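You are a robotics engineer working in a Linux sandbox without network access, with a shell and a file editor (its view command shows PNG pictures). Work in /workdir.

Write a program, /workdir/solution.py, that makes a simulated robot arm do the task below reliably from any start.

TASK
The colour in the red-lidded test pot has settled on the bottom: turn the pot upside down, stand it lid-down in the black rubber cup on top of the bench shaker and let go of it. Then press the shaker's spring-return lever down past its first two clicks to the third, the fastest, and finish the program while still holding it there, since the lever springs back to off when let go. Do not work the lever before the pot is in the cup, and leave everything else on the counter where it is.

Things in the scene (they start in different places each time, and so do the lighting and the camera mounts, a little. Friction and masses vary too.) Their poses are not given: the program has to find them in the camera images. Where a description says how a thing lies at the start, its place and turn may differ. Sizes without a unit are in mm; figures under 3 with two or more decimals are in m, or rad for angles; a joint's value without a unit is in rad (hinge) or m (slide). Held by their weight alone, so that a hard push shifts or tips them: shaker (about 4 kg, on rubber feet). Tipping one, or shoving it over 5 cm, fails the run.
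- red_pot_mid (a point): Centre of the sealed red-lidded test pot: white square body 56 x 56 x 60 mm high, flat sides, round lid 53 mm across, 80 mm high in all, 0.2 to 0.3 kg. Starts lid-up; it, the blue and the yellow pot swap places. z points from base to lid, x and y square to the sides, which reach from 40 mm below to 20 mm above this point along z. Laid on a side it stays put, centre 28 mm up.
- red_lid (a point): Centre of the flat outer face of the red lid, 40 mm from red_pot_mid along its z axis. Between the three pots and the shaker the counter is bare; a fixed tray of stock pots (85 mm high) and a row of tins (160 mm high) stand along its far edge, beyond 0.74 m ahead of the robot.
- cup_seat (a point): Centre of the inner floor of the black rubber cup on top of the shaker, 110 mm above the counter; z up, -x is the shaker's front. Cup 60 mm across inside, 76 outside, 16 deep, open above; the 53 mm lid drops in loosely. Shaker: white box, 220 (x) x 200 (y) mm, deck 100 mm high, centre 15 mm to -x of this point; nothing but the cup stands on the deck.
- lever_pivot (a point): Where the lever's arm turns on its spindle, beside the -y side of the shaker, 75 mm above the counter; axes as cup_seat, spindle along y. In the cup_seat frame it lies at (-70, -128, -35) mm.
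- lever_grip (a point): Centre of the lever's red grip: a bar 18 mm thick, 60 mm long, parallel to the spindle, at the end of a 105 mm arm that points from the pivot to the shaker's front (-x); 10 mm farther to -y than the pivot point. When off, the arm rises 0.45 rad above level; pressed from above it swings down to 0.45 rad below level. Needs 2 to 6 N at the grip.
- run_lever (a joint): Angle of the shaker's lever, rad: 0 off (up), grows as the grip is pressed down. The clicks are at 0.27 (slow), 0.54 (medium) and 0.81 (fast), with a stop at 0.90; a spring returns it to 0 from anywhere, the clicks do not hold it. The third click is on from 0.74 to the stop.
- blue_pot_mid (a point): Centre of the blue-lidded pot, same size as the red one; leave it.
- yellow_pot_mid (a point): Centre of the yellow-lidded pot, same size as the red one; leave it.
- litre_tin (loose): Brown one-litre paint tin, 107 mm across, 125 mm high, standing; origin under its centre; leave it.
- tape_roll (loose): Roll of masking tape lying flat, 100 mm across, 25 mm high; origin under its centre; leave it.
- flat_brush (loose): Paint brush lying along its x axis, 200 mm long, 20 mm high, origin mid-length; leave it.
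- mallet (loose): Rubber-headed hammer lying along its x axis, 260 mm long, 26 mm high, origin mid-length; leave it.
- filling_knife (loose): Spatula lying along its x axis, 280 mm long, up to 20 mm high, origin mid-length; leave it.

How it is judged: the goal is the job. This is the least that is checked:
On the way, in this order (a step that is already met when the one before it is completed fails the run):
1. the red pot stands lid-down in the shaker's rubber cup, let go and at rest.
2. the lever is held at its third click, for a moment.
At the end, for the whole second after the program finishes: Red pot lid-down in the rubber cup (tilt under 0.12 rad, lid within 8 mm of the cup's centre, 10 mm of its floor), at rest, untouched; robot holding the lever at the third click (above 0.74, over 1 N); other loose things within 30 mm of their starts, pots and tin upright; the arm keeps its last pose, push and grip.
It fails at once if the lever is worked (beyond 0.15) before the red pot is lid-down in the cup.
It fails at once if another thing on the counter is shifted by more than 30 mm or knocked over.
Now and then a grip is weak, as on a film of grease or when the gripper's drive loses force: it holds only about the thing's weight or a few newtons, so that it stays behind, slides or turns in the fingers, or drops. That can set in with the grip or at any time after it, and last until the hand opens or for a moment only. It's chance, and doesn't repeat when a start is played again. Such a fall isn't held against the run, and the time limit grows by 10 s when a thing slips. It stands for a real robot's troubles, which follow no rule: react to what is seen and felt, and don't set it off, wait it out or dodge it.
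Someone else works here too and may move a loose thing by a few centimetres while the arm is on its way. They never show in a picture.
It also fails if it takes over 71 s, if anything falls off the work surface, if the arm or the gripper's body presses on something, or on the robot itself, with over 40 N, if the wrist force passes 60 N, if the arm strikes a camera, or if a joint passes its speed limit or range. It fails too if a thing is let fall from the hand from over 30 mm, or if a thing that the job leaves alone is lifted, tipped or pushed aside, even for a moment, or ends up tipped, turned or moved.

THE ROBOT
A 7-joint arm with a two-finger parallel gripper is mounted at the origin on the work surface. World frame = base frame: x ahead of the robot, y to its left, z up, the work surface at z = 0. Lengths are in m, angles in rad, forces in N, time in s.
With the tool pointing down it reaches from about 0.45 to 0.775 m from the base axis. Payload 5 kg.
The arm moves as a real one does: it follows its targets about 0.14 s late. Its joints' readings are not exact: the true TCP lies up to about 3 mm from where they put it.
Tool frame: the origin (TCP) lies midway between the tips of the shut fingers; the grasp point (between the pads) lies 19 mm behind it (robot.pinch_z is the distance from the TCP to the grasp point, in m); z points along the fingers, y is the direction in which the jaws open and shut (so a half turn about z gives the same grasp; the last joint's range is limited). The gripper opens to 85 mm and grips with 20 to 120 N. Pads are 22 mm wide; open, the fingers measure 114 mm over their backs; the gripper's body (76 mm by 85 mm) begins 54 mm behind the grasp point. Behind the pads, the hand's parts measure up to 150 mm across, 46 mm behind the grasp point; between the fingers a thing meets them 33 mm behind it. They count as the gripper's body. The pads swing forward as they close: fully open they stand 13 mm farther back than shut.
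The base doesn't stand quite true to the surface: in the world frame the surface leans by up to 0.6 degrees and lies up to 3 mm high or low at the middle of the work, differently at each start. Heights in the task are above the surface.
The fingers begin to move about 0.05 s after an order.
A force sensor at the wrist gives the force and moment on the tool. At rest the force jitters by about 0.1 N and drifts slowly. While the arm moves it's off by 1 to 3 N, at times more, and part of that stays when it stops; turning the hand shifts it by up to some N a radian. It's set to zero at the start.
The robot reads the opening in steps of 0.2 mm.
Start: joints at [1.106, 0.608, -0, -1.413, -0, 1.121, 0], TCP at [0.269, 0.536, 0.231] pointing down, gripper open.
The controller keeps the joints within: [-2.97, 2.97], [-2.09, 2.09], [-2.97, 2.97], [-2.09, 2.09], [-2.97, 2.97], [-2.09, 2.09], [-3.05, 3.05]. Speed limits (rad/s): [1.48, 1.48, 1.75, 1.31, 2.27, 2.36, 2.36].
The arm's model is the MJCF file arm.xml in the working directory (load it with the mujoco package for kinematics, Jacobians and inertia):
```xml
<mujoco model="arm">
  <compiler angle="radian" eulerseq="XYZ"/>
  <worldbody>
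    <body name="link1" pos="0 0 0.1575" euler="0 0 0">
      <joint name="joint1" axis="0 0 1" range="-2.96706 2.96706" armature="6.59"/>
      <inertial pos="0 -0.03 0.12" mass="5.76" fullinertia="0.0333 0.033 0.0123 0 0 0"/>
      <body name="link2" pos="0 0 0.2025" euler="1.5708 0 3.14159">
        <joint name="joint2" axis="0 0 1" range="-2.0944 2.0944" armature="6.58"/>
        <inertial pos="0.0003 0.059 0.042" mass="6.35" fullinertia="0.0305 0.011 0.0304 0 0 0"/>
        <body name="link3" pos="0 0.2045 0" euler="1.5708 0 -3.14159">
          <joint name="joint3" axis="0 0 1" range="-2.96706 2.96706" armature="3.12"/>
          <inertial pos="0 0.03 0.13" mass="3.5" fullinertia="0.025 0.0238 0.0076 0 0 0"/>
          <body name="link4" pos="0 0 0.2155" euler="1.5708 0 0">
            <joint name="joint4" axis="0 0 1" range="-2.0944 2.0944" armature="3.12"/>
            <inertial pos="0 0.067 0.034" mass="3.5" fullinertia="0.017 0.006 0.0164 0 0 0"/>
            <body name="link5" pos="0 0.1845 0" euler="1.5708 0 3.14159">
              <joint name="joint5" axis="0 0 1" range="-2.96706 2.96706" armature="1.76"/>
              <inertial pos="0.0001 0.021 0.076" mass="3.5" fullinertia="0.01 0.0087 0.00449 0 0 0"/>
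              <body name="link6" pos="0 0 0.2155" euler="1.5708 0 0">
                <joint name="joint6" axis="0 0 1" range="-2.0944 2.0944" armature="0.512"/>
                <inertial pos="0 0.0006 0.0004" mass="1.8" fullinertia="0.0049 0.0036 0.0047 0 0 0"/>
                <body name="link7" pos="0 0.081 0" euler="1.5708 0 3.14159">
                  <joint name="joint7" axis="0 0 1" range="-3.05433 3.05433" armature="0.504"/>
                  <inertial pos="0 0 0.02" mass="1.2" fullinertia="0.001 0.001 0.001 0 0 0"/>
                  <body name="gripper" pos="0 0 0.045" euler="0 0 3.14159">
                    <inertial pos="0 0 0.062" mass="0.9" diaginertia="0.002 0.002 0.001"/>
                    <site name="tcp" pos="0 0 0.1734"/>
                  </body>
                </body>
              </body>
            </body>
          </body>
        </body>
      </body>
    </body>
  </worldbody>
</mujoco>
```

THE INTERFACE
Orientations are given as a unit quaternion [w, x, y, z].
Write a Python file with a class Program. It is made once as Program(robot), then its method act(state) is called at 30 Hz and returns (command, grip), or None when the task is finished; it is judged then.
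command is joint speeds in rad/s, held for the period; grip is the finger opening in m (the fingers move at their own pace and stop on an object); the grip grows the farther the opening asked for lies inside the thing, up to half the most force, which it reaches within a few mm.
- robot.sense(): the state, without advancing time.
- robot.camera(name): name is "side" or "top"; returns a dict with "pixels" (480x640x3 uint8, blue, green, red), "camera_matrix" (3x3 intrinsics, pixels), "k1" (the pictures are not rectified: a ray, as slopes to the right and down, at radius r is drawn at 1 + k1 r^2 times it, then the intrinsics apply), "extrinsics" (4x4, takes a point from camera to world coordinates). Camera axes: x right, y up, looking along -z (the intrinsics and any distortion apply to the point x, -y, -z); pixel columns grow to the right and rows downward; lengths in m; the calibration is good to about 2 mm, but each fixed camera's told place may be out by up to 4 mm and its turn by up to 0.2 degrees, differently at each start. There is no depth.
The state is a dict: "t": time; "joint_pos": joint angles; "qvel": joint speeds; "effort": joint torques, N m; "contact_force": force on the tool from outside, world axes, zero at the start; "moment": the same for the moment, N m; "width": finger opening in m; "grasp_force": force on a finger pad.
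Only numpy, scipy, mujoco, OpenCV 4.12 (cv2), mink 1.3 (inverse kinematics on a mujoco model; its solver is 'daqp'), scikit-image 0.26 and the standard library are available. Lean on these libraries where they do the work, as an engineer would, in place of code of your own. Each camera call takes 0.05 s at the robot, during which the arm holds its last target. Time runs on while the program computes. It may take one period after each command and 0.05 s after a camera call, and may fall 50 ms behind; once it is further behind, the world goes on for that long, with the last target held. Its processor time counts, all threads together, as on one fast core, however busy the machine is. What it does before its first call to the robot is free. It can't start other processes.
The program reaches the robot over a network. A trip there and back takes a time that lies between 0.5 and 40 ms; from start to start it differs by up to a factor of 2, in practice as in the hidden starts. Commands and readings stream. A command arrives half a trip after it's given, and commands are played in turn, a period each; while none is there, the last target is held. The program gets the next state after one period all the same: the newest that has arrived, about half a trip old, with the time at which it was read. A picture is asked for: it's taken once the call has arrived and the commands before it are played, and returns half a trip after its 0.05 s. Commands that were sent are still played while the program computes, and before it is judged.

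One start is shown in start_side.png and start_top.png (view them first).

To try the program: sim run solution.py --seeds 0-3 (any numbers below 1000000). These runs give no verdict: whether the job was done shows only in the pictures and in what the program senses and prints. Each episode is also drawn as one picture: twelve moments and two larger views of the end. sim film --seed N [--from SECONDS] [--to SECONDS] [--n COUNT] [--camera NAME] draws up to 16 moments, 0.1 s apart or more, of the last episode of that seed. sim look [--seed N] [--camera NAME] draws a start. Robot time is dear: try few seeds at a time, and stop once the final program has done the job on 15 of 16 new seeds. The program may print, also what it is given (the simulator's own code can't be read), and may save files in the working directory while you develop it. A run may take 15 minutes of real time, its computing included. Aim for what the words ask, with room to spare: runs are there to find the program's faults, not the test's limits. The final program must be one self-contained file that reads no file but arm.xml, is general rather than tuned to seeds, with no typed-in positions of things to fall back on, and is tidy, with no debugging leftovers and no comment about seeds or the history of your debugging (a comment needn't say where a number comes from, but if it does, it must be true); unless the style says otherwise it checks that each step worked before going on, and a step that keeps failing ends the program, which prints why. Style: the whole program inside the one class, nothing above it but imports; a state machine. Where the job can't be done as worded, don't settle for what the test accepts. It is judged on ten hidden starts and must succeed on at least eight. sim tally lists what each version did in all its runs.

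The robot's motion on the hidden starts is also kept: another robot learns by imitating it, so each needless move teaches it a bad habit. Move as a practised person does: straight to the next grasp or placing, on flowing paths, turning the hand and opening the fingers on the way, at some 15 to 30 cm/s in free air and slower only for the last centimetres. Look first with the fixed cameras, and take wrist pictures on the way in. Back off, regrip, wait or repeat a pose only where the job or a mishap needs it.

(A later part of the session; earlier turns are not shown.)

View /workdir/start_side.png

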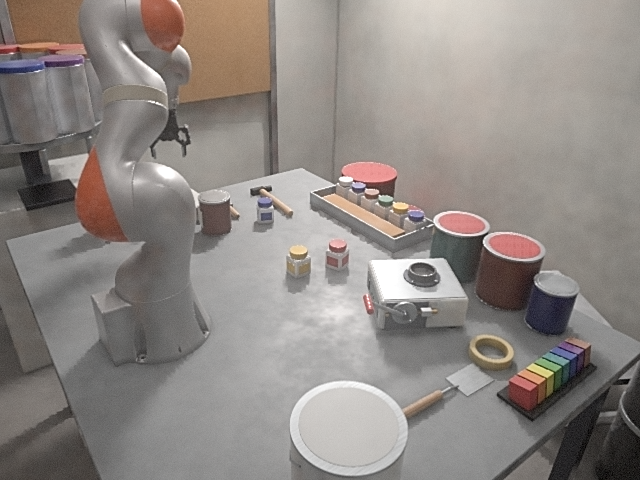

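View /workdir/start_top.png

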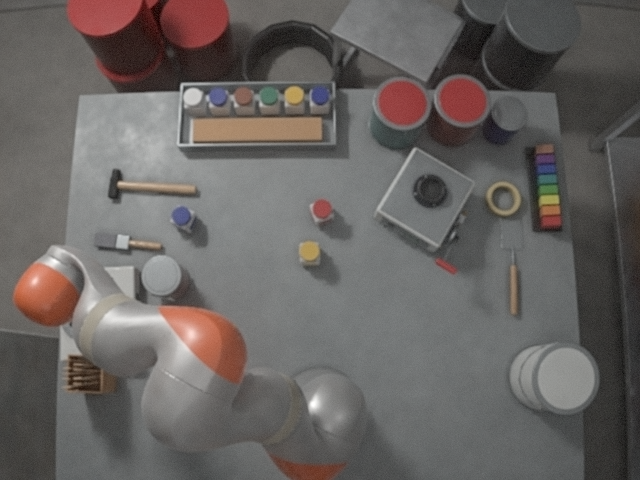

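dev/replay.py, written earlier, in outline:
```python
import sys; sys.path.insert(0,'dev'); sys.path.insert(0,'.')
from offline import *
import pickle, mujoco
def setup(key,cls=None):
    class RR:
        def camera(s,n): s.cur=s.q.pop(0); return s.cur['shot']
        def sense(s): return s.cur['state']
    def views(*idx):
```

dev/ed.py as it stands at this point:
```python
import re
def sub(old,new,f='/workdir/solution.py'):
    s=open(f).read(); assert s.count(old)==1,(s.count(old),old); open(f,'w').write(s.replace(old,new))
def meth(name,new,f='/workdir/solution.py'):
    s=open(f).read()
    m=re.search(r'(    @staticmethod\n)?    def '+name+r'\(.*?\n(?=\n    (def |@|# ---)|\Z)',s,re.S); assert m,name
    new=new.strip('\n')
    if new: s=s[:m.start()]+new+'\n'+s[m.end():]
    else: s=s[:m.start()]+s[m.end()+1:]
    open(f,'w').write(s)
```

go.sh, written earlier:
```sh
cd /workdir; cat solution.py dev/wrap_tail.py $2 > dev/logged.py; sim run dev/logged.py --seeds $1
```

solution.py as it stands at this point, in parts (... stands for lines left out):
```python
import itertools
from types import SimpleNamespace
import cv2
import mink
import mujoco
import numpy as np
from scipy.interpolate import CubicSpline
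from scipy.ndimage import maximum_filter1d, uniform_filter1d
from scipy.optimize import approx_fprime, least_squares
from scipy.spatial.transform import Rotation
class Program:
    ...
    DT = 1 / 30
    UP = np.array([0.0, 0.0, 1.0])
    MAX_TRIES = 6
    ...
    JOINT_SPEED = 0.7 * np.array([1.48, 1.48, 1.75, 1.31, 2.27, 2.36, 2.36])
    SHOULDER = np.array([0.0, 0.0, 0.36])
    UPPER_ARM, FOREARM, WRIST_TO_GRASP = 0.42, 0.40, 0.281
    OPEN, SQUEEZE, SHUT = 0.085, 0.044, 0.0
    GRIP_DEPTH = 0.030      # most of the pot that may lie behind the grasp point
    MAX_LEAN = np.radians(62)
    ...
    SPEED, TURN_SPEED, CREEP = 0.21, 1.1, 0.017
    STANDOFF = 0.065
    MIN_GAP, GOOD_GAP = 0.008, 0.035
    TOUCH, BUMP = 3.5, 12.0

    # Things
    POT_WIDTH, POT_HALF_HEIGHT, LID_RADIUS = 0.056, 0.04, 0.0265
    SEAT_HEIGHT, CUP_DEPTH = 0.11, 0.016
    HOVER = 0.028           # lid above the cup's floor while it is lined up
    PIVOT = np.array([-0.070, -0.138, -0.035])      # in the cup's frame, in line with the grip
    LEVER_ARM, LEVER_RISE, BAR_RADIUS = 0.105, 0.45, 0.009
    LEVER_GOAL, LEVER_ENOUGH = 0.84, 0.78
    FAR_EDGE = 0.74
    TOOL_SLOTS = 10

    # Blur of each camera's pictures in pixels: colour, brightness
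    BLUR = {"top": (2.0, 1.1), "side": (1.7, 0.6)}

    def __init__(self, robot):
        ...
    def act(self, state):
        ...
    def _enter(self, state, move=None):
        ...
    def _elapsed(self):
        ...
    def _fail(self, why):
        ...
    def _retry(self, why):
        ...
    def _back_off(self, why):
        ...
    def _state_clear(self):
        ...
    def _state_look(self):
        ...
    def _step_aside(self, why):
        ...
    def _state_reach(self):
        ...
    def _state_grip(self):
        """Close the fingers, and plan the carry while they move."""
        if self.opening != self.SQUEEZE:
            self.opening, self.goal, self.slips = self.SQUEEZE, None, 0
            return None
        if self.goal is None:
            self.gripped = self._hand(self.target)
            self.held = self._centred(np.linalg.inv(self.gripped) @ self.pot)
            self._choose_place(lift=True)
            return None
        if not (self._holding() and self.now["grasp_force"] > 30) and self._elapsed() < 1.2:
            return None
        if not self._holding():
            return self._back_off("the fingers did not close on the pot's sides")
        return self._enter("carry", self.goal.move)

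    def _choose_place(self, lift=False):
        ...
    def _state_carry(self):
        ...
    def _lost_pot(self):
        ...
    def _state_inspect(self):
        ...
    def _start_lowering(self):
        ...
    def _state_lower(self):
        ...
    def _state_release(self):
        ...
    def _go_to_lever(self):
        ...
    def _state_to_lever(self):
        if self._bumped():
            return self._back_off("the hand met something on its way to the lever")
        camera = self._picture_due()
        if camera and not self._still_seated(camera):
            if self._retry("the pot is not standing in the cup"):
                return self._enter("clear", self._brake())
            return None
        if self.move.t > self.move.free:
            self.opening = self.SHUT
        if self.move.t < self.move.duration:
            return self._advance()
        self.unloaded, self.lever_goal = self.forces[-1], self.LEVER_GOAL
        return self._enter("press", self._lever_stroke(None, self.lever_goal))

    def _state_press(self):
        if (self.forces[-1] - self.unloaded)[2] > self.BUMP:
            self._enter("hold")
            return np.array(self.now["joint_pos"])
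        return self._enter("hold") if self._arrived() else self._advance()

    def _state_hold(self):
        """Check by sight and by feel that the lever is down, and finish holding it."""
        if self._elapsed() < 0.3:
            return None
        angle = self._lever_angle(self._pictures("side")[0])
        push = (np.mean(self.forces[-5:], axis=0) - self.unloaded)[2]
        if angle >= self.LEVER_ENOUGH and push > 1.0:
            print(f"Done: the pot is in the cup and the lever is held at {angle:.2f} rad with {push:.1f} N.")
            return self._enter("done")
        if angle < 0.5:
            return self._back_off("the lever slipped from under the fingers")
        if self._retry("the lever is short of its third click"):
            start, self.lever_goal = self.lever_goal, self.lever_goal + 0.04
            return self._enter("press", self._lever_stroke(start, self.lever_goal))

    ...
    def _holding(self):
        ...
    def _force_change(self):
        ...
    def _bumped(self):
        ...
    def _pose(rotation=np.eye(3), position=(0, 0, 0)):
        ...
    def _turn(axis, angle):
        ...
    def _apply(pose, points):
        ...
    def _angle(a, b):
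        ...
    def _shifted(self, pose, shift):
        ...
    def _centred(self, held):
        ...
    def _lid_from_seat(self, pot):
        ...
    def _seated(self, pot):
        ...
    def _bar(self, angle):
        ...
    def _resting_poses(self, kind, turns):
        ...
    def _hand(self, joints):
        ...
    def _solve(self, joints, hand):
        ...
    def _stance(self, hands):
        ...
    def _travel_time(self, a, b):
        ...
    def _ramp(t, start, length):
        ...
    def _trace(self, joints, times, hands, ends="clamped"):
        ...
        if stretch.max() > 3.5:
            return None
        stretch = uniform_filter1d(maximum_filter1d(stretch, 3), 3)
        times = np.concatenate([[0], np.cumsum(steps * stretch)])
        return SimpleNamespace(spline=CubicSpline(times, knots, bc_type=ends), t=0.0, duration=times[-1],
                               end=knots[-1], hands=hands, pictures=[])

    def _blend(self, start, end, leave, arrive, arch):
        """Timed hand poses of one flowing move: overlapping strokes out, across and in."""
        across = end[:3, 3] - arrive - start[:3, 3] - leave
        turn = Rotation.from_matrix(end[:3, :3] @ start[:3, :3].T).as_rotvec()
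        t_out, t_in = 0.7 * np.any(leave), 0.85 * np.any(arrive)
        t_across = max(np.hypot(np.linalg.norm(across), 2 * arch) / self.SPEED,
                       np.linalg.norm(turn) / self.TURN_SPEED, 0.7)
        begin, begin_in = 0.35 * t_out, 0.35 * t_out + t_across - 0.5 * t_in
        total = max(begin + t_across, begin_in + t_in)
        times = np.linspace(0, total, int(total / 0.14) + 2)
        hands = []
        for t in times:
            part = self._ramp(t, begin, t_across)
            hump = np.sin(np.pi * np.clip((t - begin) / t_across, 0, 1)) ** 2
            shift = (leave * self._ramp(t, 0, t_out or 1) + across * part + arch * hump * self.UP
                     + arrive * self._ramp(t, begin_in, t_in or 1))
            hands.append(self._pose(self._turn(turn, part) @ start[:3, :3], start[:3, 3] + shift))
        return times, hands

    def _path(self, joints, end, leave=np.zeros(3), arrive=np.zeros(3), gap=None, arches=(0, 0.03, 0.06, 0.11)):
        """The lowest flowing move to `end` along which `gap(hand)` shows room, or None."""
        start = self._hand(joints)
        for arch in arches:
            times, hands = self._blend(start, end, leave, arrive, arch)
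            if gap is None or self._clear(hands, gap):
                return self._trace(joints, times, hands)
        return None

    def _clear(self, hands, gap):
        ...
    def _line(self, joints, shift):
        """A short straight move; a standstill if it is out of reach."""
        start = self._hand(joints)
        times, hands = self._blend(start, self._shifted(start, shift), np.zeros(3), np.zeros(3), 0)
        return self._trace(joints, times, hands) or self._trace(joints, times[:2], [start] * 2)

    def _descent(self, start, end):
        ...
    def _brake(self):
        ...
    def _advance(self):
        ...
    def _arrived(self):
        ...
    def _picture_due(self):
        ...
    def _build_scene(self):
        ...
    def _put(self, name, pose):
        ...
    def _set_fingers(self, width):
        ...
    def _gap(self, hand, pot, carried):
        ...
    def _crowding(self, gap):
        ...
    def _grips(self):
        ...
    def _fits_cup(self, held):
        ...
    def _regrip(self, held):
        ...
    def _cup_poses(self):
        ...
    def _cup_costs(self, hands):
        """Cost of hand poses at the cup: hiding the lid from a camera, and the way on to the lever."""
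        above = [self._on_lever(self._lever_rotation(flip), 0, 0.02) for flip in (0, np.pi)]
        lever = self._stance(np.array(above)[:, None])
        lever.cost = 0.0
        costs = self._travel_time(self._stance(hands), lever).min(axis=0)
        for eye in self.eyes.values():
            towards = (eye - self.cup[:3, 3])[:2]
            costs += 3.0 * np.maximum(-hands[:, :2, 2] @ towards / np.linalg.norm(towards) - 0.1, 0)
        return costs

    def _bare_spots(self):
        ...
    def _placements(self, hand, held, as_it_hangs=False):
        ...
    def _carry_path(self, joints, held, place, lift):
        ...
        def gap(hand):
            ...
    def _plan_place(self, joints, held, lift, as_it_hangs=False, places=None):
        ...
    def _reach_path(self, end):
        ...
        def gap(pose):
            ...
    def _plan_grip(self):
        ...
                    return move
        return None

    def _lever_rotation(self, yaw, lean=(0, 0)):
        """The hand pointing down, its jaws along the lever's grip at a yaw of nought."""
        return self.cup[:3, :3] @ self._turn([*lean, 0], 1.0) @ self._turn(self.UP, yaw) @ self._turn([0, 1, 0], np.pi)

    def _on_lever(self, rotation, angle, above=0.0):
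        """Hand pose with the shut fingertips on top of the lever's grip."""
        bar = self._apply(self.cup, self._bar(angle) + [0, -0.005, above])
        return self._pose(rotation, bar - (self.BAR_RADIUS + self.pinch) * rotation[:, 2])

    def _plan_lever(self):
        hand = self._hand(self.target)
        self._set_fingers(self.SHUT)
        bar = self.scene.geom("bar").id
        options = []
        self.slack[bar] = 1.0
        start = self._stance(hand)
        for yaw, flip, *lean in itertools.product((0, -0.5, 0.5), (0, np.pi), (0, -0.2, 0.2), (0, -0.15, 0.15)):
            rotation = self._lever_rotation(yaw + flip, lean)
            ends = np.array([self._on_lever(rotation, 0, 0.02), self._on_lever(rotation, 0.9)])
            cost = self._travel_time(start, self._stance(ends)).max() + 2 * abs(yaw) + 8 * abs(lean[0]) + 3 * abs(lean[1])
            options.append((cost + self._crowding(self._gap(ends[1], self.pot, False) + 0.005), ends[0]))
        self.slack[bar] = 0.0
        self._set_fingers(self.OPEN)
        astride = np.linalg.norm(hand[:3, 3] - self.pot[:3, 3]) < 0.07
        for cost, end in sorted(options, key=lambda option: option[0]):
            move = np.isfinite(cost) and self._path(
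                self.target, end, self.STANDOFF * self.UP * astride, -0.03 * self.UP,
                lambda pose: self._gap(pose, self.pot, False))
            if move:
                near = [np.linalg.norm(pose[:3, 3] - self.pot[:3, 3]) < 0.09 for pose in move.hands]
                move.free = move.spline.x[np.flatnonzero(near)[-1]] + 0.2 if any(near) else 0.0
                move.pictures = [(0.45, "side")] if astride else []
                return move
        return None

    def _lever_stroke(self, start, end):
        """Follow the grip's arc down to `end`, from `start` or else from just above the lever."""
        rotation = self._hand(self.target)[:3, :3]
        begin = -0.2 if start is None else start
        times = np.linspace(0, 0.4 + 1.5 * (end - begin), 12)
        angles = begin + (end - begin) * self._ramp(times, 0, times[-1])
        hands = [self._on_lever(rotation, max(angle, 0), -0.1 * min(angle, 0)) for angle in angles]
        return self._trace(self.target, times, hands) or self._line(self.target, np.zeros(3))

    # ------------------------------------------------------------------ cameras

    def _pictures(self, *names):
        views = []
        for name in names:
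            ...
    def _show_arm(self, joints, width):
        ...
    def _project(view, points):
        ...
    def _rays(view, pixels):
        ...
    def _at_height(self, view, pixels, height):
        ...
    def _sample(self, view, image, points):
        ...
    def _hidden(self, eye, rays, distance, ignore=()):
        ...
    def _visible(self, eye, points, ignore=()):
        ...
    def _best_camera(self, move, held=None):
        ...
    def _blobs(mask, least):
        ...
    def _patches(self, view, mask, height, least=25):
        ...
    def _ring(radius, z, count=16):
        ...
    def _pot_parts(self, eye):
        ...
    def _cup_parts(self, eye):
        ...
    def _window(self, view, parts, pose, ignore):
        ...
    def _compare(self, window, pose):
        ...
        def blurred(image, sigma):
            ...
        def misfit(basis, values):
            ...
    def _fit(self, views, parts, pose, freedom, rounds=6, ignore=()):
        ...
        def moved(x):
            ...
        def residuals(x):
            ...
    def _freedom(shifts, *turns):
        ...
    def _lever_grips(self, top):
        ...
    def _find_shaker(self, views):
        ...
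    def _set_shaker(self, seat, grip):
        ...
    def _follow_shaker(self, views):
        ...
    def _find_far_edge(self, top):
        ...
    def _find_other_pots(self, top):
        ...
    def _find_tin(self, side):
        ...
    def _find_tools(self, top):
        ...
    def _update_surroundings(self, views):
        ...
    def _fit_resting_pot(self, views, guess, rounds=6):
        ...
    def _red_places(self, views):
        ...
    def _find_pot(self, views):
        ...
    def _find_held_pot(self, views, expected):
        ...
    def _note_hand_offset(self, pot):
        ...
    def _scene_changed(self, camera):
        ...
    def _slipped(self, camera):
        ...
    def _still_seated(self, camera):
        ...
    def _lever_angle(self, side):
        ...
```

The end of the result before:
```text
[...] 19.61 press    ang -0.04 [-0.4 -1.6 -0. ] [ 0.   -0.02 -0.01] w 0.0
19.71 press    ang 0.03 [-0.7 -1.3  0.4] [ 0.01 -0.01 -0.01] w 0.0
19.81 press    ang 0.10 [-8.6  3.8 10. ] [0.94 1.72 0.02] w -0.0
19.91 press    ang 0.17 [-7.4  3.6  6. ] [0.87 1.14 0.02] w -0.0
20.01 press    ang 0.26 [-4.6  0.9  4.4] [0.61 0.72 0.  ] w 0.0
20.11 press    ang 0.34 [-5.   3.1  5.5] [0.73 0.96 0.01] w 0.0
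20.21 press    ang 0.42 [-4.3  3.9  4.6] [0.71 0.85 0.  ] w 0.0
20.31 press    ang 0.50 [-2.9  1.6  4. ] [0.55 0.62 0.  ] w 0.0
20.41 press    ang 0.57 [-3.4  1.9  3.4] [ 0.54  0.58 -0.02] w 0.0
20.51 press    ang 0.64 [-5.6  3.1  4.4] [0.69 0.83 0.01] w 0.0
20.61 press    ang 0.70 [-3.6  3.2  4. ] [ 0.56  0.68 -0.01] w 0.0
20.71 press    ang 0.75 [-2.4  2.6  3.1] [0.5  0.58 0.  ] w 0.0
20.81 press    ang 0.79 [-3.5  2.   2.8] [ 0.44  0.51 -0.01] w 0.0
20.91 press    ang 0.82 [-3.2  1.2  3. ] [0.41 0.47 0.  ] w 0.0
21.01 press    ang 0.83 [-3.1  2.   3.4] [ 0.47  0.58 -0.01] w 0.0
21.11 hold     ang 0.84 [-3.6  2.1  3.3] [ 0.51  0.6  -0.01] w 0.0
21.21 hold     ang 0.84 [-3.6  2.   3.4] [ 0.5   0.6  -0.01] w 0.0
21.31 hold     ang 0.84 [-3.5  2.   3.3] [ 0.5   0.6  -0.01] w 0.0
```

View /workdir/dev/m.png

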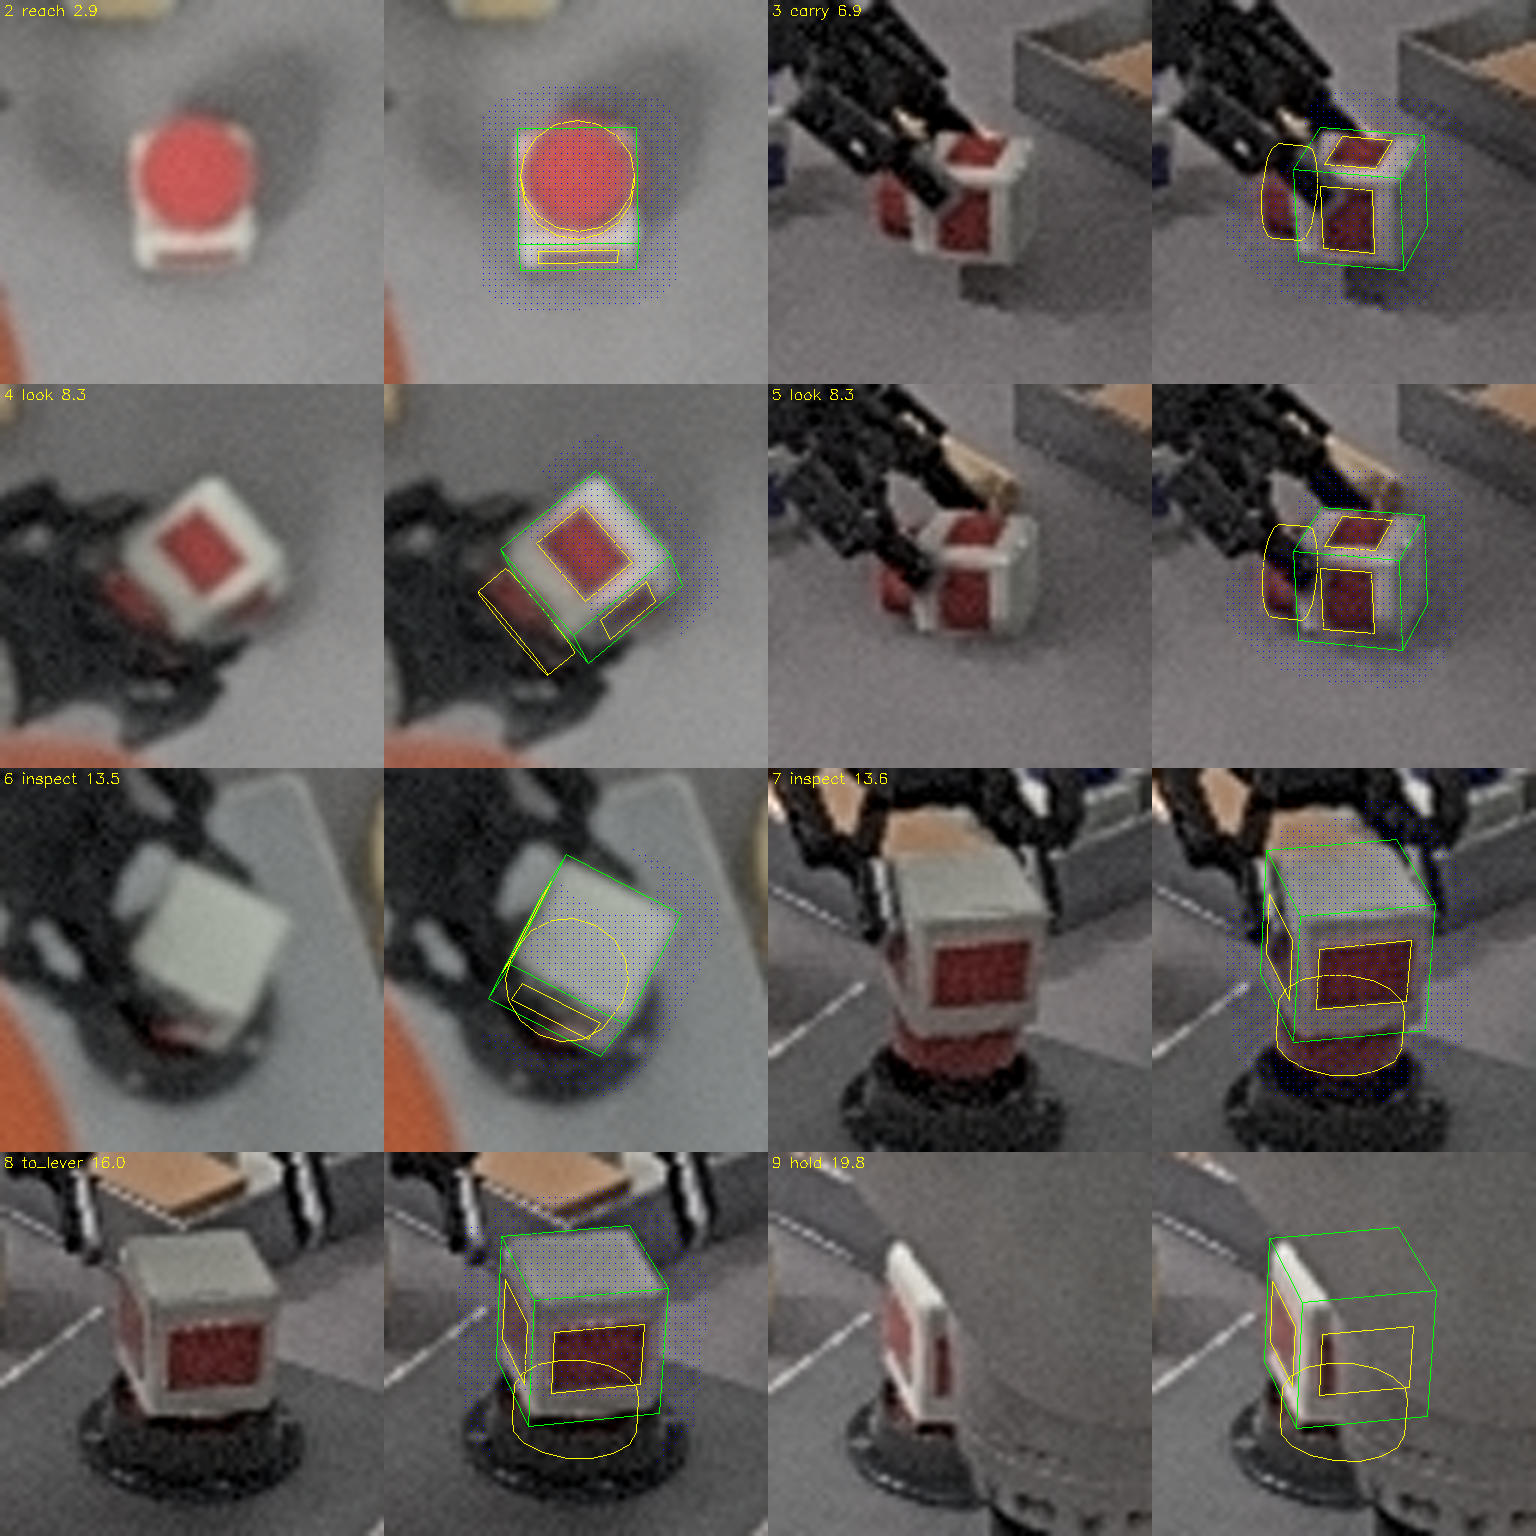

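```bash
cd /workdir; cat > dev/calib.py <<'E'
import sys; sys.path.insert(0,'dev')
from replay import *
import itertools
from scipy.optimize import least_squares, approx_fprime
D0=np.array([28,-40,20,19,-24,5,26.5,23,40.])
class P(solution.Program):
    D=D0*.001
    def _pot_parts(s,eye):
        w,z0,z1,lw,l0,l1,lr,a,b=s.D
        top,bottom=s._ring(lr,b),s._ring(lr,a)
        lid=[(top,True)]*int(eye[2]>.04)+[(np.vstack([top,bottom]),True)];body=[]
        for side in range(4):
            t=s._turn(s.UP,side*np.pi/2)
            if eye@t[:,0]>.028:
                body.append((np.array([[.028,y,z] for y in(-lw,lw) for z in(l0,l1)])@t.T,True))
                body.append((np.array([[w,y,z] for y in(-w,w) for z in(z0,z1)])@t.T,False))
        body.append((np.array(list(itertools.product((-w,w),(-w,w),(z0,z1)))),False))
        return lid+body if eye[2]>.02 else body+lid
items=[]
for i in (0,1,2,4,5,9,13,14,15,18,19):
    d=load(i); p=P(R(d)); V=p._pictures('top','side'); p._find_shaker(V); p._update_surroundings(V); pose=p._find_pot(V)
    items.append((p,[p._window(v,p._pot_parts,pose,()) for v in V],pose))
for key in('d662c2','9e22cd','e57ab2'):
    L,p,views=setup(key,P)
    for i,x in enumerate(L['pics']):
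        if i>1 and x['name']=='top' and x['phase'] in('look','inspect'):
            F=[f for f in L['fits'] if abs(f[0]-x['state']['t'])<.13 and f[4] and len(f[2])==2]; V=views(i,i+1); pose=F[-1][4]['pose']
            W=[w for v in V if (w:=p._window(v,p._pot_parts,pose,()))]
            if len(W)==2: items.append((p,W,pose))
print(len(items))
def res(it,x,D):
    p,W,pose=it; p.D=D*.001; q=p._pose(p._turn(x[3:]*.02,1.)@pose[:3,:3],pose[:3,3]+x[:3]*.001); out=[]
    for w in W:
        w.corners=np.vstack([s for s,_ in p._pot_parts((w.view.eye-pose[:3,3])@pose[:3,:3])]); out.append(p._compare(w,q))
    return np.concatenate(out+[x*.3])
D=D0.copy(); X=np.zeros((len(items),6))
for it in range(6):
    H=np.zeros((9,9));g=np.zeros(9);keep=[];cost=0
    for k,I in enumerate(items):
        f=lambda v:res(I,v[:6],v[6:]); v=np.r_[X[k],D]; r=f(v)
        J=np.array([(f(v+.3*e)-f(v-.3*e))/.6 for e in np.eye(15)]).T; w=1/np.sqrt(1+r*r); A=J.T@(J*w[:,None]); b=J.T@(w*r); cost+=np.sum(np.sqrt(1+r*r)-1)
        Ai=np.linalg.inv(A[:6,:6]); H+=A[6:,6:]-A[6:,:6]@Ai@A[:6,6:]; g+=b[6:]-A[6:,:6]@Ai@b[:6]; keep.append((Ai,A[:6,6:],b[:6]))
    c=np.zeros(9);c[[1,8]]=1; H+=1e5*np.outer(c,c)
    dD=-np.linalg.solve(H,g); D+=dD
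    for k,(Ai,B,b) in enumerate(keep): X[k]-=Ai@(b+B@dD)
    print(round(cost),D.round(1))
print(X.round(1))
E
OMP_NUM_THREADS=1 python dev/calib.py
```

```text
19
14689 [ 27.1 -39.2  18.1  19.2 -24.3   4.3  26.1  22.3  39.2]
12651 [ 26.5 -38.7  17.   19.3 -24.8   3.8  25.9  21.7  38.7]
11684 [ 26.1 -38.3  16.5  19.3 -25.3   3.5  25.8  21.4  38.3]
11258 [ 25.9 -37.9  16.3  19.3 -25.6   3.3  25.8  21.1  37.9]
11028 [ 25.7 -37.6  16.2  19.3 -25.9   3.   25.8  20.8  37.6]
10908 [ 25.7 -37.5  16.1  19.3 -26.1   2.9  25.8  20.7  37.5]
[[ 1.1  0.9  2.3  1.  -1.  -0.6]
 [ 0.7  1.2  2.2  1.7 -0.8  1. ]
 [ 1.5  0.8  2.2  1.1 -1.9 -1.5]
 [ 0.7  1.3  2.   1.5  0.   1. ]
 [ 0.7  1.1  2.1  1.3 -0.2  0.3]
 [ 0.8  0.9  2.1  1.  -0.4 -0.3]
 [ 0.   0.4  2.2  0.6  0.1  0.2]
 [ 0.2  0.6  2.4  1.2 -0.2  0.7]
 [ 0.9  0.5  2.5  1.6 -1.4 -0.9]
 [ 0.9  2.1  2.2  2.2 -0.9  1. ]
 [ 0.2  0.2  2.6  1.5 -0.8  0.5]
 [ 0.9  2.7  0.9  1.  -0.2  1. ]
 [-2.9 -2.1 -1.3 -0.5  3.2  0.8]
 [-2.9 -1.4  1.5  1.8 -0.2  1.4]
 [-0.8  2.2  1.2  1.1 -0.7 -0.3]
 [-1.9 -2.4 -0.8 -0.6  1.2  0.5]
 [ 1.8  0.7  1.9  0.4 -1.4 -1.8]
 [ 0.8  2.   0.6 -0.3 -1.1 -0.3]
 [-3.  -2.7  0.5  0.4  0.2  0.2]]
```

```bash
cd /workdir; python - <<'E'
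s=open('dev/calib.py').read()
a=s.index('D0=');b=s.index('items=[]')
s=s[:a]+'''D0=np.array([24,-37,16,19,-25,4,26.5,22,40.,20,-40])
class P(solution.Program):
    D=D0*.001
    def _pot_parts(s,eye):
        w,z0,z1,lw,l0,l1,lr,a,b,t1,t0=s.D
        top,bottom=s._ring(lr,b),s._ring(lr,a)
        lid=[(top,True)]*int(eye[2]>.04)+[(np.vstack([top,bottom]),True)];body=[];hull=[]
        for side in range(4):
            t=s._turn(s.UP,side*np.pi/2); face=np.array([[.028,y,z] for y in(-w,w) for z in(z0,z1)])@t.T; hull.append(face)
            if eye@t[:,0]>.028:
                body.append((np.array([[.028,y,z] for y in(-lw,lw) for z in(l0,l1)])@t.T,True))
                body.append((face,False))
        body.append((np.vstack(hull+[np.array(list(itertools.product((-w,w),(-w,w),(t0,t1))))]),False))
        return lid+body if eye[2]>.02 else body+lid
'''+s[b:]
s=s.replace('(9,9)','(11,11)').replace('zeros(9)','zeros(11)').replace('eye(15)','eye(17)').replace('c=np.zeros(11);c[[1,8]]=1; H+=1e5*np.outer(c,c)','H+=np.diag([0,0,0,0,0,0,0,0,1e6,0,1e6])+1')
open('dev/calib2.py','w').write(s)
E
OMP_NUM_THREADS=1 python dev/calib2.py
cat > dev/probe.py <<'E'

_L=Program
class Program(_L):
    gen=None; probed=False; stop=False
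    def _probe(s):
        h0=s._hand(s.target); base=s._shifted(h0,[0,0,.005])
        def goto(h,n):
            q=s._solve(s.target,h); q0=s.target.copy()
            for k in range(n): yield q0+(q-q0)*(k+1)/n
            for k in range(7): yield q
        yield from goto(base,5); out=[]
        for d in np.array([[1,0,0],[-1,0,0],[0,1,0],[0,-1,0]]):
            f0=np.mean(s.forces[-3:],0)
            for k in range(60):
                if (s.forces[-1]-f0)@d<-3: break
                yield s._solve(s.target,s._shifted(base,d*k*.00025))
            out.append((s._hand(s.now['joint_pos'])-base)[:3,3]@d*1000)
            yield from goto(base,4)
        print('PROBE walls',np.round(out,1),'centre is at',round((out[0]-out[1])/2,1),round((out[2]-out[3])/2,1))
        yield from goto(h0,8)
    def _state_release(s):
        if s.goal.in_cup and not s.probed:
            s.gen=s.gen or s._probe()
            try: return next(s.gen)
            except StopIteration: s.probed=True; s.entered=s.now['t']
        return super()._state_release()
    def _stop(s):
        R=s._hand(s.target)[:3,:3]
        for a in np.arange(.84,1.1,.003):
            if (s.forces[-1]-s.unloaded)[2]>8: break
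            yield s._solve(s.target,s._on_lever(R,a))
        z=s._hand(s.now['joint_pos'])[2,3]-.0277-s.counter-.075
        print('STOP nominal %.3f'%(.45-np.arcsin(z/.105))); q=np.array(s.now['joint_pos'])
        for k in range(6): yield q
    def _state_hold(s):
        if not s.stop:
            if s.gen is None or s.gen.gi_frame is None: s.gen=s._stop()
            try: return next(s.gen)
            except StopIteration: s.stop=True
        return super()._state_hold()
E
cat > dev/e4.py <<'E'
from ed import *
sub('''    def _blend(self, start, end, leave, arrive, arch):''','''    def _blend(self, start, end, leave, arrive, arch=0.0, overlap=0.6):''')
sub('begin, begin_in = 0.35 * t_out, 0.35 * t_out + t_across - 0.5 * t_in','begin = (1 - overlap) * t_out\n        begin_in = begin + t_across - overlap * t_in')
sub('''        for arch in arches:
            times, hands = self._blend(start, end, leave, arrive, arch)''','''        for arch, overlap in itertools.product(arches, (0.6, 0.3)):
            times, hands = self._blend(start, end, leave, arrive, arch, overlap)''')
sub('np.zeros(3), np.zeros(3), 0)','np.zeros(3), np.zeros(3))')
sub('''        if (self.forces[-1] - self.unloaded)[2] > self.BUMP:
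''','''        near_stop = self.move.t > self.move.duration - 0.5
        if (self.forces[-1] - self.unloaded)[2] > (1 if near_stop else 2) * self.BUMP:
''')
meth('_lever_stroke','''
    def _lever_stroke(self, start, end):
        """Follow the grip's arc between two angles; below nought the fingertips are above the lever."""
        rotation = self._hand(self.target)[:3, :3]
        times = np.linspace(0, 0.4 + 1.6 * (end - start), 12)
        angles = start + (end - start) * self._ramp(times, 0, times[-1])
        hands = [self._on_lever(rotation, angle) for angle in angles]
        return self._trace(self.target, times, hands) or self._line(self.target, np.zeros(3))
''')
sub('self._lever_stroke(None, ','self._lever_stroke(self.LEVER_HOVER, ')
sub('LEVER_GOAL, LEVER_ENOUGH = 0.84, 0.78','LEVER_HOVER, LEVER_GOAL, LEVER_ENOUGH = -0.1, 0.84, 0.78')
sub('''    def _on_lever(self, rotation, angle, above=0.0):''','''    def _on_lever(self, rotation, angle):''')
sub('self._bar(angle) + [0, -0.005, above])','self._bar(max(angle, 0)) + [0, -0.005, -self.LEVER_ARM * min(angle, 0)])')
sub('self._lever_rotation(flip), 0, 0.02)','self._lever_rotation(flip), self.LEVER_HOVER)')
sub('self._on_lever(rotation, 0, 0.02)','self._on_lever(rotation, self.LEVER_HOVER)')
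sub('''            self.gripped = self._hand(self.target)
''','''            self._update_surroundings(self._pictures("top"))
            self.gripped = self._hand(self.target)
''')
sub('"""Close the fingers, and plan the carry while they move."""','"""Close the fingers; while they move, look round and plan the carry."""')
E
cd dev; python e4.py; cd ..; bash dev/go.sh 3-6 dev/probe.py
```

```text
19
13229 [ 23.9 -36.5  15.4  19.2 -24.    4.4  25.9  22.8  40.   19.4 -40. ]
12384 [ 23.8 -36.5  15.   19.2 -23.9   4.6  25.8  23.   40.   19.4 -40. ]
12268 [ 23.7 -36.4  14.8  19.2 -23.9   4.6  25.7  23.2  40.   19.4 -40. ]
12233 [ 23.6 -36.3  14.7  19.2 -23.9   4.6  25.7  23.2  40.   19.4 -40. ]
12214 [ 23.6 -36.3  14.7  19.3 -23.9   4.6  25.7  23.2  40.   19.4 -40. ]
12208 [ 23.5 -36.2  14.7  19.3 -23.9   4.6  25.7  23.2  40.   19.5 -40. ]
[[ 0.8  0.4 -0.7  0.3 -0.4 -0.5]
 [ 1.1  1.1 -0.8  1.4 -1.3 -0.1]
 [ 1.7  2.  -0.6  2.6 -1.7  0.5]
 [ 0.2  1.  -0.9  1.1  0.4  1.2]
 [ 0.4  1.7 -0.9  1.8  0.1  1.9]
 [ 0.3  0.1 -0.8 -0.1 -0.  -0.3]
 [ 0.4  0.6 -1.   0.4 -0.1 -0. ]
 [ 1.1  1.3 -0.7  1.8 -1.4 -0.5]
 [ 1.4  1.3 -0.6  1.6 -1.5 -0.7]
 [ 0.6  1.3 -0.7  1.5 -0.5  0.5]
 [ 1.3  2.  -0.8  2.6 -1.9  0.1]
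 [ 0.9  1.2  0.5  1.1 -0.8  0.8]
 [-1.3 -0.4 -0.7 -1.2  3.   0. ]
 [-2.1 -1.1  1.3 -0.6  0.5  0.3]
 [-0.3  0.7  0.8  0.8  0.4  0.4]
 [-0.3 -1.2 -0.2 -1.2  1.1 -0.3]
 [ 1.7  2.   0.4  2.5 -1.8  0.2]
 [ 0.9  0.5  0.5  0.5 -1.7 -0.4]
 [-1.6 -1.6  1.1 -0.2  0.3 -0.2]]
seed 3: ran (41.09 s, 3.15 s of it while the program computed)
  peaks (forces smoothed over 0.04 s; joint_speed as a share of its limit): {'wrist_N': 17.95, 'joint_speed': 0.69}; upsets: ['red_pot was moved 25 mm at 1.2 s']
  printed:
     0.00 look>reach cpu 0.42 pot [0.502 0.365 0.035] zz 1.00 off [0. 0. 0.]
        fit reach ['side'] d= [ 5.2 10.8  0. ] ang 0.000 mis 0.625 cams 1
    1.8 s: something was moved
     1.73 reach>clear cpu 0.02 
     2.25 clear>look cpu 0.00 
     2.28 look>reach cpu 0.41 pot [0.487 0.387 0.036] zz 1.00 off [0. 0. 0.]
     3.47 reach>grip cpu 0.00 
     3.78 grip>carry cpu 0.00 w 0.0561 f 61
        fit carry ['side'] d= [ 12.2  21.9 -10.1] ang 0.042 mis 0.176 cams 1
     6.17 carry>lower cpu 0.00 
     6.91 lower>release cpu 0.00 height 4.7 dF [-0.6  2.1 10.5]
     7.11 release>look cpu 0.00 
     7.14 look>reach cpu 0.10 pot [0.542 0.257 0.023] zz 0.00 off [ 3.9 -0.9 -4.6]
     9.12 reach>grip cpu 0.00 
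     9.44 grip>carry cpu 0.00 w 0.0554 f 63
    12.54 carry>inspect cpu 0.00 
        fit inspect ['top', 'side'] d= [-1.1 -0.4 -2.3] ang 0.046 mis 0.184 cams 2
        fit inspect ['top', 'side'] d= [7.1 5.8 2. ] ang 0.411 mis 1.000 cams 2
        fit inspect ['top', 'side'] d= [-4.5 -3.2  2.4] ang 0.028 mis 1.000 cams 2
        fit inspect ['top', 'side'] d= [ 1.5 -1.9  2.6] ang 0.315 mis 0.544 cams 2
        fit inspect ['top', 'side'] d= [ 4.2  0.4 -6.9] ang 0.435 mis 0.142 cams 2
        fit inspect ['top', 'side'] d= [ 0.4  0.7 -3.4] ang 0.049 mis 0.181 cams 2
        fit inspect ['top', 'side'] d= [ 3.8  6.8 -6.3] ang 0.370 mis 0.295 cams 2
        fit inspect ['top', 'side'] d= [10.6  8.2 -6.5] ang 0.013 mis 1.000 cams 2
        fit inspect ['top', 'side'] d= [  1.1   2.2 -11.1] ang 0.179 mis 0.781 cams 2
        fit inspect ['top', 'side'] d= [-5.1  2.4 -7.2] ang 0.015 mis 0.803 cams 2
        fit inspect ['top', 'side'] d= [12.2  9.5 -7.2] ang 0.012 mis 0.145 cams 2
    12.7 s: the pot is not where it should be in the hand
    12.57 inspect>carry cpu 0.47 
    14.20 carry>inspect cpu 0.00 
        fit inspect ['top', 'side'] d= [ 3.6  2.6 -2.8] ang 0.004 mis 0.142 cams 1
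        fit none inspect ['top', 'side']
        fit inspect ['top', 'side'] d= [-0.6  0.2 -0.2] ang 0.008 mis 1.000 cams 1
        fit inspect ['top', 'side'] d= [ 3.9  5.  -5.1] ang 0.103 mis 0.750 cams 1
        fit inspect ['top', 'side'] d= [  4.4  -0.7 -11.4] ang 0.222 mis 0.288 cams 1
        fit inspect ['top', 'side'] d= [10.   7.8 -6.7] ang 0.004 mis 0.143 cams 1
        fit inspect ['top', 'side'] d= [3.9 9.7 6.5] ang 0.406 mis 0.185 cams 2
        fit inspect ['top', 'side'] d= [ 0.6  9.  -5.3] ang 0.126 mis 0.537 cams 2
        fit inspect ['top', 'side'] d= [ 1.1  4.6 -5.5] ang 0.418 mis 0.850 cams 2
        fit inspect ['top', 'side'] d= [ 5.1 10.5 -5.4] ang 0.101 mis 0.806 cams 2
        fit inspect ['top', 'side'] d= [ 4.2  3.4 -2.5] ang 0.003 mis 0.144 cams 1
    14.3 s: the pot is not where it should be in the hand
    14.23 inspect>carry cpu 0.33 
    15.70 carry>inspect cpu 0.00 
        fit inspect ['top', 'side'] d= [ 2.3  2.  -0.4] ang 0.016 mis 0.138 cams 1
        fit none inspect ['top', 'side']
        fit none inspect ['top', 'side']
        fit inspect ['top', 'side'] d= [ 4.4 -0.7 -0.9] ang 0.075 mis 1.000 cams 1
        fit inspect ['top', 'side'] d= [  7.4   2.4 -12.8] ang 0.000 mis 0.433 cams 1
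        fit inspect ['top', 'side'] d= [1.3 1.3 0.1] ang 0.015 mis 0.137 cams 1
        fit inspect ['top', 'side'] d= [10.9 14.8 -1.2] ang 0.012 mis 0.182 cams 1
        fit inspect ['top', 'side'] d= [ 1.3 10.6  0.6] ang 0.036 mis 0.533 cams 2
        fit inspect ['top', 'side'] d= [ 3.1 14.8 -4. ] ang 0.128 mis 0.528 cams 2
        fit inspect ['top', 'side'] d= [  9.5   9.3 -10.3] ang 0.084 mis 0.787 cams 2
        fit inspect ['top', 'side'] d= [ 0.5  0.4 -0.3] ang 0.000 mis 0.147 cams 1
    15.73 inspect>lower cpu 0.30 
    18.45 lower>release cpu 0.00 height -10.3 dF [0.2 1.1 3.9]
    PROBE walls [13.7 13.8 13.8 13.7] centre is at -0.0 0.1
    29.02 release>to_lever cpu 0.02 
        fit to_lever ['side'] d= [ 2.9  0.4 -1.4] ang 0.000 mis 1.000 cams 1
    29.5 s: the pot is not standing in the cup
    29.48 to_lever>clear cpu 0.02 
    29.93 clear>look cpu 0.00 
    30.1 s: no clear way to grip the pot
    29.97 look>clear cpu 1.29 pot [ 0.492 -0.376  0.025] zz 0.00 off [ 3.9 -0.9 -4.6]
    32.78 clear>look cpu 0.00 
    32.9 s: no clear way to grip the pot
    32.82 look>clear cpu 0.05 pot [ 0.492 -0.376  0.025] zz 0.00 off [ 3.9 -0.9 -4.6]
    34.49 clear>look cpu 0.00 
    34.6 s: no clear way to grip the pot
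    34.52 look>clear cpu 0.05 pot [ 0.492 -0.376  0.024] zz 0.00 off [ 3.9 -0.9 -4.6]
    36.19 clear>look cpu 0.00 
    36.3 s: no clear way to grip the pot
    36.23 look>clear cpu 0.06 pot [ 0.492 -0.376  0.024] zz 0.00 off [ 3.9 -0.9 -4.6]
    37.90 clear>look cpu 0.00 
    38.0 s: no clear way to grip the pot
    37.93 look>clear cpu 0.04 pot [ 0.492 -0.376  0.025] zz 0.00 off [ 3.9 -0.9 -4.6]
    39.60 clear>look cpu 0.00 
    39.7 s: no clear way to grip the pot
    Giving up at 39.7 s: no clear way to grip the pot, 6 times
    39.63 look>failed cpu 0.04 pot [ 0.492 -0.376  0.025] zz 0.00 off [ 3.9 -0.9 -4.6]
    log 239697
seed 4: ran (26.39 s, 1.54 s of it while the program computed)
  peaks (forces smoothed over 0.04 s; joint_speed as a share of its limit): {'wrist_N': 20.86, 'joint_speed': 0.71}
  printed:
     0.00 look>reach cpu 0.96 pot [0.561 0.154 0.04 ] zz 1.00 off [0. 0. 0.]
        fit reach ['top'] d= [ 0.6 -0.3  0. ] ang 0.000 mis 0.004 cams 1
     3.69 reach>grip cpu 0.00 
     4.00 grip>carry cpu 0.00 w 0.0552 f 64
        fit carry ['side'] d= [ 5.9 17.9 -9.6] ang 0.002 mis 0.108 cams 1
     7.22 carry>lower cpu 0.00 
     8.05 lower>release cpu 0.00 height 3.0 dF [-1.2  1.5  8.1]
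     8.25 release>look cpu 0.00 
     8.28 look>reach cpu 0.09 pot [0.496 0.217 0.028] zz 0.00 off [-2.   1.2 -2.5]
    10.12 reach>grip cpu 0.00 
    10.45 grip>carry cpu 0.00 w 0.0554 f 62
    13.28 carry>inspect cpu 0.00 
        fit inspect ['top', 'side'] d= [ 0.5  0.2 -5.7] ang 0.025 mis 0.123 cams 2
        fit inspect ['top', 'side'] d= [ 1.3 11.7 21.2] ang 0.601 mis 1.000 cams 2
        fit inspect ['top', 'side'] d= [-4.  -1.1  3.4] ang 0.177 mis 1.000 cams 2
        fit inspect ['top', 'side'] d= [ 0.9 -0.1 -1.6] ang 0.260 mis 0.643 cams 2
        fit inspect ['top', 'side'] d= [-0.7 -6.6 -4.3] ang 0.353 mis 0.122 cams 2
        fit inspect ['top', 'side'] d= [ 0.7  0.3 -5.8] ang 0.029 mis 0.123 cams 2
        fit inspect ['top', 'side'] d= [  3.    6.6 -10.9] ang 0.310 mis 0.164 cams 2
        fit inspect ['top', 'side'] d= [ 5.1  6.9 -5. ] ang 0.281 mis 0.786 cams 2
        fit inspect ['top', 'side'] d= [  5.5   8.7 -15.3] ang 0.066 mis 0.734 cams 2
        fit inspect ['top', 'side'] d= [-5.8  6.7 -3.8] ang 0.118 mis 0.694 cams 2
        fit inspect ['top', 'side'] d= [-0.5 -0.5 -0.4] ang 0.017 mis 0.124 cams 2
    13.32 inspect>lower cpu 0.43 
    15.26 lower>release cpu 0.00 height 0.1 dF [0.5 0.1 5.6]
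    PROBE walls [4.6 0.8 4.9 0.9] centre is at 1.9 2.0
    20.06 release>to_lever cpu 0.02 
        fit to_lever ['side'] d= [ 4.3  4.  -4.1] ang 0.000 mis 0.020 cams 1
    22.14 to_lever>press cpu 0.00 
    24.11 press>hold cpu 0.00 
    STOP nominal 0.887
    Done: the pot is in the cup and the lever is held at 0.93 rad with 11.5 N.
    25.04 hold>done cpu 0.01 
    log 922385
seed 5: ran (25.97 s, 0.35 s of it while the program computed)
  peaks (forces smoothed over 0.04 s; joint_speed as a share of its limit): {'wrist_N': 23.1, 'joint_speed': 0.7}
  printed:
     0.00 look>reach cpu 0.31 pot [0.566 0.227 0.044] zz 1.00 off [0. 0. 0.]
        fit reach ['top'] d= [0.8 0.9 0. ] ang 0.000 mis 0.005 cams 1
     2.81 reach>grip cpu 0.00 
     3.12 grip>carry cpu 0.00 w 0.0550 f 62
        fit carry ['side'] d= [10.3 11.  -2.7] ang 0.025 mis 0.075 cams 1
     6.51 carry>lower cpu 0.00 
     7.47 lower>release cpu 0.00 height 0.8 dF [-2.6  0.9 15.6]
     7.67 release>look cpu 0.00 
     7.71 look>reach cpu 0.09 pot [0.619 0.143 0.031] zz -0.00 off [-0.7 -1.   0.9]
     9.41 reach>grip cpu 0.00 
     9.72 grip>carry cpu 0.00 w 0.0554 f 63
    12.36 carry>inspect cpu 0.00 
        fit inspect ['top', 'side'] d= [ 1.4  1.2 -2. ] ang 0.026 mis 0.054 cams 2
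    12.39 inspect>lower cpu 0.05 
    14.20 lower>release cpu 0.00 height -0.4 dF [ 0.3  2.9 17.7]
    PROBE walls [5.4 0.8 3.7 1.6] centre is at 2.3 1.1
    19.03 release>to_lever cpu 0.02 
        fit to_lever ['side'] d= [ 1.4  2.3 -3.1] ang 0.000 mis 0.016 cams 1
    21.22 to_lever>press cpu 0.00 
    23.22 press>hold cpu 0.00 
    STOP nominal 0.930
    Done: the pot is in the cup and the lever is held at 0.99 rad with 13.9 N.
    24.62 hold>done cpu 0.01 
    log 82d1d8
seed 6: ran (26.74 s, 0.88 s of it while the program computed)
  peaks (forces smoothed over 0.04 s; joint_speed as a share of its limit): {'wrist_N': 19.13, 'joint_speed': 0.7}
  printed:
     0.00 look>reach cpu 0.73 pot [0.625 0.289 0.04 ] zz 1.00 off [0. 0. 0.]
        fit reach ['side'] d= [ 2.2 -0.7  0. ] ang 0.000 mis 0.016 cams 1
     3.42 reach>grip cpu 0.00 
     3.76 grip>carry cpu 0.00 w 0.0554 f 62
        fit carry ['side'] d= [11.4 13.8 -9.3] ang 0.003 mis 0.108 cams 1
     7.14 carry>lower cpu 0.00 
     7.88 lower>release cpu 0.00 height 4.8 dF [-0.7  1.7 14.6]
     8.07 release>look cpu 0.00 
     8.11 look>reach cpu 0.09 pot [0.625 0.292 0.028] zz -0.00 off [-0.4  0.4 -3.6]
     9.72 reach>grip cpu 0.00 
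    10.04 grip>carry cpu 0.00 w 0.0554 f 63
    13.31 carry>inspect cpu 0.00 
        fit inspect ['top', 'side'] d= [ 2.3 -1.3 -2.4] ang 0.008 mis 0.108 cams 2
    13.34 inspect>lower cpu 0.08 
    15.17 lower>release cpu 0.00 height -0.5 dF [ 2.2  4.1 14.3]
    PROBE walls [2.9 3.9 3.5 3.4] centre is at -0.5 0.1
    20.27 release>to_lever cpu 0.02 
        fit to_lever ['side'] d= [ 2.5  2.1 -2. ] ang 0.000 mis 0.055 cams 1
    22.09 to_lever>press cpu 0.00 
    24.06 press>hold cpu 0.00 
    STOP nominal 0.923
    Done: the pot is in the cup and the lever is held at 0.92 rad with 12.5 N.
    25.39 hold>done cpu 0.01 
    log 1c1250
seed 3 drawn, picture: /workdir/pics/film_32_3.png
seed 4 drawn, picture: /workdir/pics/film_32_4.png
seed 5 drawn, picture: /workdir/pics/film_32_5.png
seed 6 drawn, picture: /workdir/pics/film_32_6.png
4 run
```

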